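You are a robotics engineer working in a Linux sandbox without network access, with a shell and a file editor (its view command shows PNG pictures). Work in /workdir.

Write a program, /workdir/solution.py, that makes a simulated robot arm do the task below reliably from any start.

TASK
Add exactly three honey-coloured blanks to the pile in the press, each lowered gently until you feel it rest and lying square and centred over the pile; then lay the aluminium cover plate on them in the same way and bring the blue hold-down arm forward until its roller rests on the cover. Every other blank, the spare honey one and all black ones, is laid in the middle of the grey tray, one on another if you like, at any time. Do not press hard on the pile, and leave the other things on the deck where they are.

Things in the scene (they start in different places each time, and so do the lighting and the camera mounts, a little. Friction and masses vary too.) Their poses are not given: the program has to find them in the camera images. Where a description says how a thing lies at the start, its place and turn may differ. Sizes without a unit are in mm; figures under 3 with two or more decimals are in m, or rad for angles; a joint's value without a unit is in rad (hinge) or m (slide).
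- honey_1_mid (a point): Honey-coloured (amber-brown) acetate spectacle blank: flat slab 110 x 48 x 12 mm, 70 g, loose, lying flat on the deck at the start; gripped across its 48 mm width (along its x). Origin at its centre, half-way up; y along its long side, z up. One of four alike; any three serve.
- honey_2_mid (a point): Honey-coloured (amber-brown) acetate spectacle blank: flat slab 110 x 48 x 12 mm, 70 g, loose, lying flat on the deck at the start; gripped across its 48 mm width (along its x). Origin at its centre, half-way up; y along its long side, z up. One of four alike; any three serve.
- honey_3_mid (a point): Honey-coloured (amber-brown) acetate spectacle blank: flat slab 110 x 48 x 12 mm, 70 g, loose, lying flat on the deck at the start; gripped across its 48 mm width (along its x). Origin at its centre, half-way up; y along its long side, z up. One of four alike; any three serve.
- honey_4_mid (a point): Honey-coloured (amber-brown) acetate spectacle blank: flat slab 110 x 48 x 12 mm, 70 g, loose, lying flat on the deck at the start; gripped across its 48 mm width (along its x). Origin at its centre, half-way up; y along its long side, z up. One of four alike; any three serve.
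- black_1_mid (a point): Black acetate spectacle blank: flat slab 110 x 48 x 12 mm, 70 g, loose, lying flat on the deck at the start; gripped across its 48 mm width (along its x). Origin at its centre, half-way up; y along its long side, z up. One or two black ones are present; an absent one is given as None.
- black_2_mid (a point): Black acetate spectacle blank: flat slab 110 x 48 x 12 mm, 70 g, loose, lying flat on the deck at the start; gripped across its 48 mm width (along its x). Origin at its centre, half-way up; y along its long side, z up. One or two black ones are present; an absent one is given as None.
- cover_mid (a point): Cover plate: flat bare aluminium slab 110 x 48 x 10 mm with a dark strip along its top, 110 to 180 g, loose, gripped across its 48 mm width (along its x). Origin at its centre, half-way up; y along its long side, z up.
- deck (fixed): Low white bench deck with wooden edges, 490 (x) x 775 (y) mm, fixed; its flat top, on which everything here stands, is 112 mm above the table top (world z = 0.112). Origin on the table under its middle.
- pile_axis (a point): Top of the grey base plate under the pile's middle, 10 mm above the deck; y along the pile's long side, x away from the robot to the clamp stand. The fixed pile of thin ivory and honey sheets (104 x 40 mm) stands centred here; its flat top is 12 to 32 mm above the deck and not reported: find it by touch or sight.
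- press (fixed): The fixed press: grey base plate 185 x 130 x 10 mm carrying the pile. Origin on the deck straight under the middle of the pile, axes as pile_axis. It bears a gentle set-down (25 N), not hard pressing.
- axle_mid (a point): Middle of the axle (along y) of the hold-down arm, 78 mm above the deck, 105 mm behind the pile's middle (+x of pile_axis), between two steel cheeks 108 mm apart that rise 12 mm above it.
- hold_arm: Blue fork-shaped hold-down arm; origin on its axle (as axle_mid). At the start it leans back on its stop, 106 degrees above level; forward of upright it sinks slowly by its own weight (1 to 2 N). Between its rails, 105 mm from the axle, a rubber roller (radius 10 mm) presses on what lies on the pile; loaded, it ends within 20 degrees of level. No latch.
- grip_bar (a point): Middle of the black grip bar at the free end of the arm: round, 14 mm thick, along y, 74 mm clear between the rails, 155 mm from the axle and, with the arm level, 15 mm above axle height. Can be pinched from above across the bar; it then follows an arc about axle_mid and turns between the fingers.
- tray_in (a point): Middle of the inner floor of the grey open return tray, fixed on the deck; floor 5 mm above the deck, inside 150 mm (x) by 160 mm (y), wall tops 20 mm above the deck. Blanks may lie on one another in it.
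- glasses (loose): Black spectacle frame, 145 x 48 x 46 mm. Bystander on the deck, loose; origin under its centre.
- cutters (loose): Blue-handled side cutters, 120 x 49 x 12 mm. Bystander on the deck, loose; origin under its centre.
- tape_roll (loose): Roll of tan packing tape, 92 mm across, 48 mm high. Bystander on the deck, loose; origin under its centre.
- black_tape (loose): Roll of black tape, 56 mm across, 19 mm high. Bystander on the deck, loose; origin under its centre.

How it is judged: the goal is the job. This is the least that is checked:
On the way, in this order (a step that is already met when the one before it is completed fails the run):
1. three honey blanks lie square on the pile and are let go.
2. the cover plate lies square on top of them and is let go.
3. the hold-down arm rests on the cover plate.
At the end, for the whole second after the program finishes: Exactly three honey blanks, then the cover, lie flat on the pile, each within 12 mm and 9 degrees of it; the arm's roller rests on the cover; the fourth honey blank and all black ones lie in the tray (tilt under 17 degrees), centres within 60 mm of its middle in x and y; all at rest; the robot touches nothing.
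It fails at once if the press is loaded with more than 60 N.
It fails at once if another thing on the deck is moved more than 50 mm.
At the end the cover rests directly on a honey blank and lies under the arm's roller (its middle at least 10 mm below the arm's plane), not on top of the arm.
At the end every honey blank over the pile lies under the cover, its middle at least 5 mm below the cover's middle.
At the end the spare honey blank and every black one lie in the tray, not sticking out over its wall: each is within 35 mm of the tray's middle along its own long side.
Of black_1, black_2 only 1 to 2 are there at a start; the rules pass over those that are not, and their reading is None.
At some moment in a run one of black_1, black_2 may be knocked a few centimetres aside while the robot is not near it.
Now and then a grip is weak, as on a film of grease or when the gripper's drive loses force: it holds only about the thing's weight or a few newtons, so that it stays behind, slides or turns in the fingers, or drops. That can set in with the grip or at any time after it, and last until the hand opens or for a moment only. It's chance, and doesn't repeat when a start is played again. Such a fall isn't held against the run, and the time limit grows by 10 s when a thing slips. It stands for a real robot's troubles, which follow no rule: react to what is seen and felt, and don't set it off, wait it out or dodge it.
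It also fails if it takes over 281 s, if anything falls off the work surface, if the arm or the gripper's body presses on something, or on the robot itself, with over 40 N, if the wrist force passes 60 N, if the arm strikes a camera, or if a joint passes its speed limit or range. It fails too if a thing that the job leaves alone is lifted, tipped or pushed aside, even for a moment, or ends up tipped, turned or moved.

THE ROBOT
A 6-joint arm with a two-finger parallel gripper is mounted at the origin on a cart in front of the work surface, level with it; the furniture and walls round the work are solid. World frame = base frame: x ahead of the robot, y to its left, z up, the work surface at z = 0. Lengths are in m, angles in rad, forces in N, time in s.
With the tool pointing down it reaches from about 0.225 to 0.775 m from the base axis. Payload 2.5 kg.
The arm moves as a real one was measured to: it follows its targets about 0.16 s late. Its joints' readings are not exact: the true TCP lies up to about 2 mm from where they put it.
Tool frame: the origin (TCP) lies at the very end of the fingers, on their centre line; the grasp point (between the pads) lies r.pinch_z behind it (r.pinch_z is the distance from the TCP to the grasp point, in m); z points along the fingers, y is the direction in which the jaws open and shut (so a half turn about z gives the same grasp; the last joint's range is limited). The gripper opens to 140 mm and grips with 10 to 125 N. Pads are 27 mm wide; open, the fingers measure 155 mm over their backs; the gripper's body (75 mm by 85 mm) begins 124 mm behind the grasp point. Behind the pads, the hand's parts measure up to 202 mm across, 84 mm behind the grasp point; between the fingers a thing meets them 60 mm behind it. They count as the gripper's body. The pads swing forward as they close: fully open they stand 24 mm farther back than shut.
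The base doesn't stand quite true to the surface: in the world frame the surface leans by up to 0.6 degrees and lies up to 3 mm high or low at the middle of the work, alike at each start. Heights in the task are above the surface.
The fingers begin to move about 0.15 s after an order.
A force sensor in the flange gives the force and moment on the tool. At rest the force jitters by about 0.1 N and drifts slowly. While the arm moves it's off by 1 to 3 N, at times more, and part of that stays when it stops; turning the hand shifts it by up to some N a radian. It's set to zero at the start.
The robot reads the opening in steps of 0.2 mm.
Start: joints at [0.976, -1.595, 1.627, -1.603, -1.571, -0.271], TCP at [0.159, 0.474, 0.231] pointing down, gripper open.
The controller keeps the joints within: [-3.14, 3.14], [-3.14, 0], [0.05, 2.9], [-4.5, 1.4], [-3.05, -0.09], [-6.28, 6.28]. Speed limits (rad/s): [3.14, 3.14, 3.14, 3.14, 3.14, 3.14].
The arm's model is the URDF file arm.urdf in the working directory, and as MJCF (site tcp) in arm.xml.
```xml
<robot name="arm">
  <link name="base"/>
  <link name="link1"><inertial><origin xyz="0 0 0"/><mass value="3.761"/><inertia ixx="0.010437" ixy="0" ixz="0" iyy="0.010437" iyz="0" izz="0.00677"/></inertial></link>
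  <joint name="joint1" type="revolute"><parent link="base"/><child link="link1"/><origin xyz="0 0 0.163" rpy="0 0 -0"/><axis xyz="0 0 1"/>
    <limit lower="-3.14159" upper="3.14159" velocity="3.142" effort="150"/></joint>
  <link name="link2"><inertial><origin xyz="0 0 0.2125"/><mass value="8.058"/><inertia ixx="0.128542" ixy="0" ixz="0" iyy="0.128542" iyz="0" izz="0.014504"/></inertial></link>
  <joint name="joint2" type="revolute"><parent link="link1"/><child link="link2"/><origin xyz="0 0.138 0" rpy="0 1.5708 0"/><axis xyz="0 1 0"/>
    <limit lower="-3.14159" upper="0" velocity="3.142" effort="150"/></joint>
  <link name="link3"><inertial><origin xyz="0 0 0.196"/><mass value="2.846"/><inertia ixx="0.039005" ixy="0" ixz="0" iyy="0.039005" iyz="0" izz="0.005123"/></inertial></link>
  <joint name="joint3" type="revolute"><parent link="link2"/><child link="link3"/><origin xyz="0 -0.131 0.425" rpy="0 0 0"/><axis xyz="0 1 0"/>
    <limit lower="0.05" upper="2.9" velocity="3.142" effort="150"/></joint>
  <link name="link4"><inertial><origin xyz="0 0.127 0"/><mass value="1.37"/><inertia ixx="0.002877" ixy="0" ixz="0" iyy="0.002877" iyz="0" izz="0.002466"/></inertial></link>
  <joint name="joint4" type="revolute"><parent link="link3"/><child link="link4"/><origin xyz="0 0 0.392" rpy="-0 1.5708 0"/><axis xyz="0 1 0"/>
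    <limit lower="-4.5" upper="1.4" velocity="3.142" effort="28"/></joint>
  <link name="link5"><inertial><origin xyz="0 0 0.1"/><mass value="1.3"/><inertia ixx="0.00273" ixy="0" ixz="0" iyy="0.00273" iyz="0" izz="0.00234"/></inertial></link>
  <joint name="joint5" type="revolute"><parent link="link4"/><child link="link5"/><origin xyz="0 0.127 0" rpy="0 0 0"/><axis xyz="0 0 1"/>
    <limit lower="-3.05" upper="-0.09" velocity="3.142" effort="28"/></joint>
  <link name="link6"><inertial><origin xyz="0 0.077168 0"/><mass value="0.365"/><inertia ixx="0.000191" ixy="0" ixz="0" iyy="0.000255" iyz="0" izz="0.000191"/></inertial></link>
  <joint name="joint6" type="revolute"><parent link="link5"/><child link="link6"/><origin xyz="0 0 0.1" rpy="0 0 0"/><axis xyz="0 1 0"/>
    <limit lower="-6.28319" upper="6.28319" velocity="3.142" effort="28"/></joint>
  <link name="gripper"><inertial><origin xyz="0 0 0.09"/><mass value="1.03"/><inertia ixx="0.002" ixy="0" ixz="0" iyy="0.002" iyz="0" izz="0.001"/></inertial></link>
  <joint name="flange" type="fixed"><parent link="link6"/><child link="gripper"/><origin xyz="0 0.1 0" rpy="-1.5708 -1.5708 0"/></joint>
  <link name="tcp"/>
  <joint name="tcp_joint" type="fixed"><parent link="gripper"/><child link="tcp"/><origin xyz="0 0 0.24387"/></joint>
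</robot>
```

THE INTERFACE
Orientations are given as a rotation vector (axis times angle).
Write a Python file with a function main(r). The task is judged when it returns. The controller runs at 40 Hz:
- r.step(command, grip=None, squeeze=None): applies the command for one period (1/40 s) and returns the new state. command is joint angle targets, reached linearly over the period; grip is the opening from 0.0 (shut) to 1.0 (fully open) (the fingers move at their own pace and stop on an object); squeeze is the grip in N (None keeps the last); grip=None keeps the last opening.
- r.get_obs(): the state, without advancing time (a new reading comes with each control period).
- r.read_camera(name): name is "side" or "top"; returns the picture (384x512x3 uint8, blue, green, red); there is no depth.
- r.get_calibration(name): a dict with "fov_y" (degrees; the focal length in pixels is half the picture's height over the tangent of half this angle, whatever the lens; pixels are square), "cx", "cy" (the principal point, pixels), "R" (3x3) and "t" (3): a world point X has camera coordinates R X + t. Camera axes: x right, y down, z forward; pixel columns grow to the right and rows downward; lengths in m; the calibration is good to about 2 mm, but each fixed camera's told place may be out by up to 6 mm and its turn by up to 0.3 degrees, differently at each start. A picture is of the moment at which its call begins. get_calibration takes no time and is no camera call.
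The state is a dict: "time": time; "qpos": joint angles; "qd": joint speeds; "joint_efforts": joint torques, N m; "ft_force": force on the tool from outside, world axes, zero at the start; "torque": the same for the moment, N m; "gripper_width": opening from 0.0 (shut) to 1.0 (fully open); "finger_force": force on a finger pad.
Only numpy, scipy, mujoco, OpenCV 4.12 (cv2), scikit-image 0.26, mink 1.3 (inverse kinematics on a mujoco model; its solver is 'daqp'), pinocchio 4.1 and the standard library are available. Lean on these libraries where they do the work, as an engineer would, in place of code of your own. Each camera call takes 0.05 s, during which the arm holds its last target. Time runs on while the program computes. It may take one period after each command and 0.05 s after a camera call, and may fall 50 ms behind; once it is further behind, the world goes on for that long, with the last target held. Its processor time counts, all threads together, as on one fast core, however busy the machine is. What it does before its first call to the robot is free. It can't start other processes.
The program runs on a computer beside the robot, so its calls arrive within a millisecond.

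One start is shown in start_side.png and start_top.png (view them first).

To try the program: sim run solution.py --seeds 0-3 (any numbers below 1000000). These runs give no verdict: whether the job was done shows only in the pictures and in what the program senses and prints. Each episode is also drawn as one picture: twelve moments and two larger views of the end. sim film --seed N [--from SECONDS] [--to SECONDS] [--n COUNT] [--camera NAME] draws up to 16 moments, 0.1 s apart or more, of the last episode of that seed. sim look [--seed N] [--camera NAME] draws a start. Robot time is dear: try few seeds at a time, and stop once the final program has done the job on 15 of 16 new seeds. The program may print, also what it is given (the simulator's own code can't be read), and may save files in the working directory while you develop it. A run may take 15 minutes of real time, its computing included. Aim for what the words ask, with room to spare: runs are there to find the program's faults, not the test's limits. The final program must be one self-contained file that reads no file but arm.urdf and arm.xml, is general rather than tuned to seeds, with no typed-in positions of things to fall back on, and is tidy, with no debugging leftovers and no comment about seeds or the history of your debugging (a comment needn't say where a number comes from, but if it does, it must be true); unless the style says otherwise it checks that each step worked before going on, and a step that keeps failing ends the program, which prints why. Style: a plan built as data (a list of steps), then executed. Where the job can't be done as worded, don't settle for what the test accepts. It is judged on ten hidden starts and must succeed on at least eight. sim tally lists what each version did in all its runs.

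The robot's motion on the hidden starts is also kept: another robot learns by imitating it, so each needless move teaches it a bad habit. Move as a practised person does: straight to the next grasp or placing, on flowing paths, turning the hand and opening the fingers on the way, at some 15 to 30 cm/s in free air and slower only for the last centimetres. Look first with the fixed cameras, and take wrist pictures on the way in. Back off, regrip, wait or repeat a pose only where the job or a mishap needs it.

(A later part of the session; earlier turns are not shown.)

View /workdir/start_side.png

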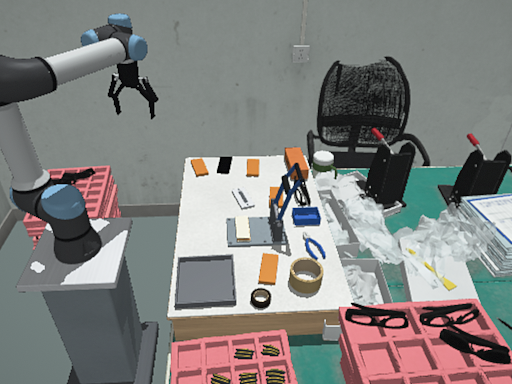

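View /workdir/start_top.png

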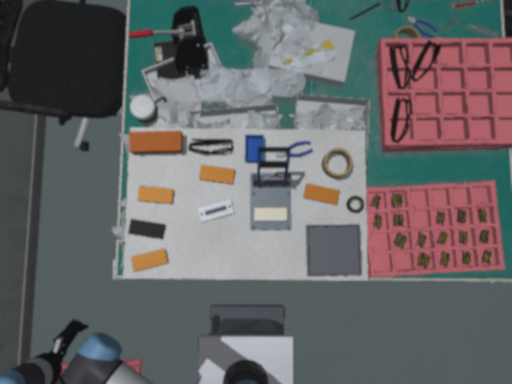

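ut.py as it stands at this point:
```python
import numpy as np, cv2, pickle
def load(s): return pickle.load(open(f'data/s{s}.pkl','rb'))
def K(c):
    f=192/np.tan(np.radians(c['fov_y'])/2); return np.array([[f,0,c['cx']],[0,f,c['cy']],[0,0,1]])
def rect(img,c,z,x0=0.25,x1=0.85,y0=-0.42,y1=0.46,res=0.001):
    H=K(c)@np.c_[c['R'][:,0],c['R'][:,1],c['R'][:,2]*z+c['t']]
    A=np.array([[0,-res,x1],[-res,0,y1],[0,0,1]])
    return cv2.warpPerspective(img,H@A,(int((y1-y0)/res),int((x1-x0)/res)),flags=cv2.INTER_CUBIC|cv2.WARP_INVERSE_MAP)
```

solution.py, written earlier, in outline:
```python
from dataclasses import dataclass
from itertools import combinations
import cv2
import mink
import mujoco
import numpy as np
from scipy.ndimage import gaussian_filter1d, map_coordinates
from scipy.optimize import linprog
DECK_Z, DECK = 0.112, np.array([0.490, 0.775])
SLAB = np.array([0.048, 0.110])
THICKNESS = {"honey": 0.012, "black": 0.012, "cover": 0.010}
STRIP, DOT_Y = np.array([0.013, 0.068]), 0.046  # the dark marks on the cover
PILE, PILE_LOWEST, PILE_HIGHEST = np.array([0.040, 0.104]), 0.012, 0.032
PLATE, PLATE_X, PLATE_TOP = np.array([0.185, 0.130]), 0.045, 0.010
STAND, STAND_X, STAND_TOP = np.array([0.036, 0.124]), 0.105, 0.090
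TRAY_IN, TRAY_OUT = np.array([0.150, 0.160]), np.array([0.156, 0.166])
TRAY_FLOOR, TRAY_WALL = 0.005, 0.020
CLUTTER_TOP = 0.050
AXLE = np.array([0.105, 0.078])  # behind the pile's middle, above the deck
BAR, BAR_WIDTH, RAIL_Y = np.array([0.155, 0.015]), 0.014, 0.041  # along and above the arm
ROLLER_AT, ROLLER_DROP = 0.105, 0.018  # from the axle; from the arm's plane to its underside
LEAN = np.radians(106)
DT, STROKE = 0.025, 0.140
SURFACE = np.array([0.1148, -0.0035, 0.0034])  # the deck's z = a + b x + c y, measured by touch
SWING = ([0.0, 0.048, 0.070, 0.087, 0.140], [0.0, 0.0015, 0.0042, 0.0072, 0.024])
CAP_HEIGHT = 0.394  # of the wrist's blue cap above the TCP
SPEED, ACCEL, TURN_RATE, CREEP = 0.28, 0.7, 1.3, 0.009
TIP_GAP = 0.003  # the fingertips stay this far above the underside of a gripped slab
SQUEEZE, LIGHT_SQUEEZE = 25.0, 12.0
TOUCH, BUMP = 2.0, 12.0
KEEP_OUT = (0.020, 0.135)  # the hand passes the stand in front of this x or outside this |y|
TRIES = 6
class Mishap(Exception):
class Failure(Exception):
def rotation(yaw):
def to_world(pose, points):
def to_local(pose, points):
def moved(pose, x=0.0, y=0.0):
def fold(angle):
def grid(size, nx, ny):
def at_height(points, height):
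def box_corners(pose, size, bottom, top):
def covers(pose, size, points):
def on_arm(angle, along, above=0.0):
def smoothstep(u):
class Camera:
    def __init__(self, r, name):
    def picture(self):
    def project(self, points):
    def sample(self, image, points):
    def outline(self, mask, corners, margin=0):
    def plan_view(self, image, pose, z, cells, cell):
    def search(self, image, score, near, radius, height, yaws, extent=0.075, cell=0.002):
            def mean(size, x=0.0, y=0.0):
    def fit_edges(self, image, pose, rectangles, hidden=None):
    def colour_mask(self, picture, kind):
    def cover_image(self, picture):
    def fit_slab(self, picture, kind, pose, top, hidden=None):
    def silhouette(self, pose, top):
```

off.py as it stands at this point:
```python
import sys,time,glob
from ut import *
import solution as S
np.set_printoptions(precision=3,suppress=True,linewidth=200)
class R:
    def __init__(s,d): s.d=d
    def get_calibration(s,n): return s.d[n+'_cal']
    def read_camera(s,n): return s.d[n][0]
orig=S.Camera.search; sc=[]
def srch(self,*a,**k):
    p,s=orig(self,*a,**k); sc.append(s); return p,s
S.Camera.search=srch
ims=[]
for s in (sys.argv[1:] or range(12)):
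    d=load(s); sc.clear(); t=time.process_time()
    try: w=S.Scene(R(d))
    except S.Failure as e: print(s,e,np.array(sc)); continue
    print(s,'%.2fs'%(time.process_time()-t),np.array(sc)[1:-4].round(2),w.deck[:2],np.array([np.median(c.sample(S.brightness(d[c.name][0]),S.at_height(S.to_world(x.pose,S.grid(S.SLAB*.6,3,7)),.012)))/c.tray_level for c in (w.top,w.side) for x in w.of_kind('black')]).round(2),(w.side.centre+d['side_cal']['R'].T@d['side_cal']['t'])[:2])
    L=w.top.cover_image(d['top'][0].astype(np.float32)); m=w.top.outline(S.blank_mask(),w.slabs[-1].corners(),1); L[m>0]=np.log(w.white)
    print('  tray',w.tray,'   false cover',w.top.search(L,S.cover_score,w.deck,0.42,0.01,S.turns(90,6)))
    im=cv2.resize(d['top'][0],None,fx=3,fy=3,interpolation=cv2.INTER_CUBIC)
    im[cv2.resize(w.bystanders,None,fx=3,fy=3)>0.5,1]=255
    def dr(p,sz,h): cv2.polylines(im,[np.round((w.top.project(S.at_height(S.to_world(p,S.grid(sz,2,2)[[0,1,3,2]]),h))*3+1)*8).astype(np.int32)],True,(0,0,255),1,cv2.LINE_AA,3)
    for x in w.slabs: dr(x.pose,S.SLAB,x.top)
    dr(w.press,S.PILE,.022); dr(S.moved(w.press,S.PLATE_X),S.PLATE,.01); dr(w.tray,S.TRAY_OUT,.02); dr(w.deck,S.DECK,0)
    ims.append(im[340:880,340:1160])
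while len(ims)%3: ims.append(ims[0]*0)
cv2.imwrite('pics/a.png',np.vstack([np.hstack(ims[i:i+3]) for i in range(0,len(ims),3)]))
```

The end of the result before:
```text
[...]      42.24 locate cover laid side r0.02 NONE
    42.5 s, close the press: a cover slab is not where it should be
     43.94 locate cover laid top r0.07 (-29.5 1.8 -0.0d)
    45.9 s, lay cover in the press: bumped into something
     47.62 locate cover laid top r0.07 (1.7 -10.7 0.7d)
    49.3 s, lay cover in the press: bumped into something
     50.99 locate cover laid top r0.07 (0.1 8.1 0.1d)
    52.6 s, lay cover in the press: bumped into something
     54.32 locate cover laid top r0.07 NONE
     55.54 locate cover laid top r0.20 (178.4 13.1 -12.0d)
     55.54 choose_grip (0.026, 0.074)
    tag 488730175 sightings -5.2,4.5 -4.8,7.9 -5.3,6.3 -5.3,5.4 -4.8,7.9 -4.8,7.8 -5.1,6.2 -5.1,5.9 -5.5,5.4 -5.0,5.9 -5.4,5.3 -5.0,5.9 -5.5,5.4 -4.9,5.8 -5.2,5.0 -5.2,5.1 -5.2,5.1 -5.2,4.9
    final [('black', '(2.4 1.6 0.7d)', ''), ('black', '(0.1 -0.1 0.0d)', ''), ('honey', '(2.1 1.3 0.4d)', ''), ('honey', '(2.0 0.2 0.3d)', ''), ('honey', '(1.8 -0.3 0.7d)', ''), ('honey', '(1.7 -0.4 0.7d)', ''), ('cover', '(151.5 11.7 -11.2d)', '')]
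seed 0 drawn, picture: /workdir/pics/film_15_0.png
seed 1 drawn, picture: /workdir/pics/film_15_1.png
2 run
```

```bash
cd /workdir; cat > crops.py <<'E'
import sys
from ut import *
import solution as S
rows=[]
for tag,t0,t1 in zip(sys.argv[1::3],sys.argv[2::3],sys.argv[3::3]):
    d=pickle.load(open(f'data/run_{tag}.pkl','rb'))
    for n,o,im in d['pics']:
        if float(t0)<o['time']<float(t1):
            c=d[n+'_cal']; p=K(c)@(c['R']@np.r_[d['press'][:2],0.17]+c['t']); u,v=(p[:2]/p[2]).astype(int)
            x=cv2.resize(im[v-60:v+40,u-50:u+50],None,fx=5,fy=5,interpolation=cv2.INTER_CUBIC); cv2.putText(x,'%s %.1f'%(n,o['time']),(5,20),0,0.7,(0,255,255),2); rows.append(x)
while len(rows)%4: rows.append(rows[0]*0)
cv2.imwrite('pics/a.png',np.vstack([np.hstack(rows[i:i+4]) for i in range(0,len(rows),4)]))
E
python3 crops.py 535513659 49 60 488730175 42 51.5
python3 -c "
import pickle,numpy as np
np.set_printoptions(precision=4,suppress=True,linewidth=200)
L=pickle.load(open('data/run_535513659.pkl','rb'))['log']
for a,b in((3.3,4.9),(10.7,11.9),(33,36.6),(52.8,54)):
  for l in L[(L[:,0]>a)&(L[:,0]<b)][::2 if a in (33,3.3) else 1]: print('%.3f'%l[0],l[[3,7]],l[9:15].round(2),l[15:].round(1))
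  print()
"
```

View /workdir/pics/a.png

```text
Traceback (most recent call last):
  File "/workdir/crops.py", line 6, in <module>
    d=pickle.load(open(f'data/run_{tag}.pkl','rb'))
                  ~~~~^^^^^^^^^^^^^^^^^^^^^^^^^^^^
FileNotFoundError: [Errno 2] No such file or directory: 'data/run_535513659.pkl'
Traceback (most recent call last):
  File "<string>", line 4, in <module>
    L=pickle.load(open('data/run_535513659.pkl','rb'))['log']
                  ~~~~^^^^^^^^^^^^^^^^^^^^^^^^^^^^^^^
FileNotFoundError: [Errno 2] No such file or directory: 'data/run_535513659.pkl'
```

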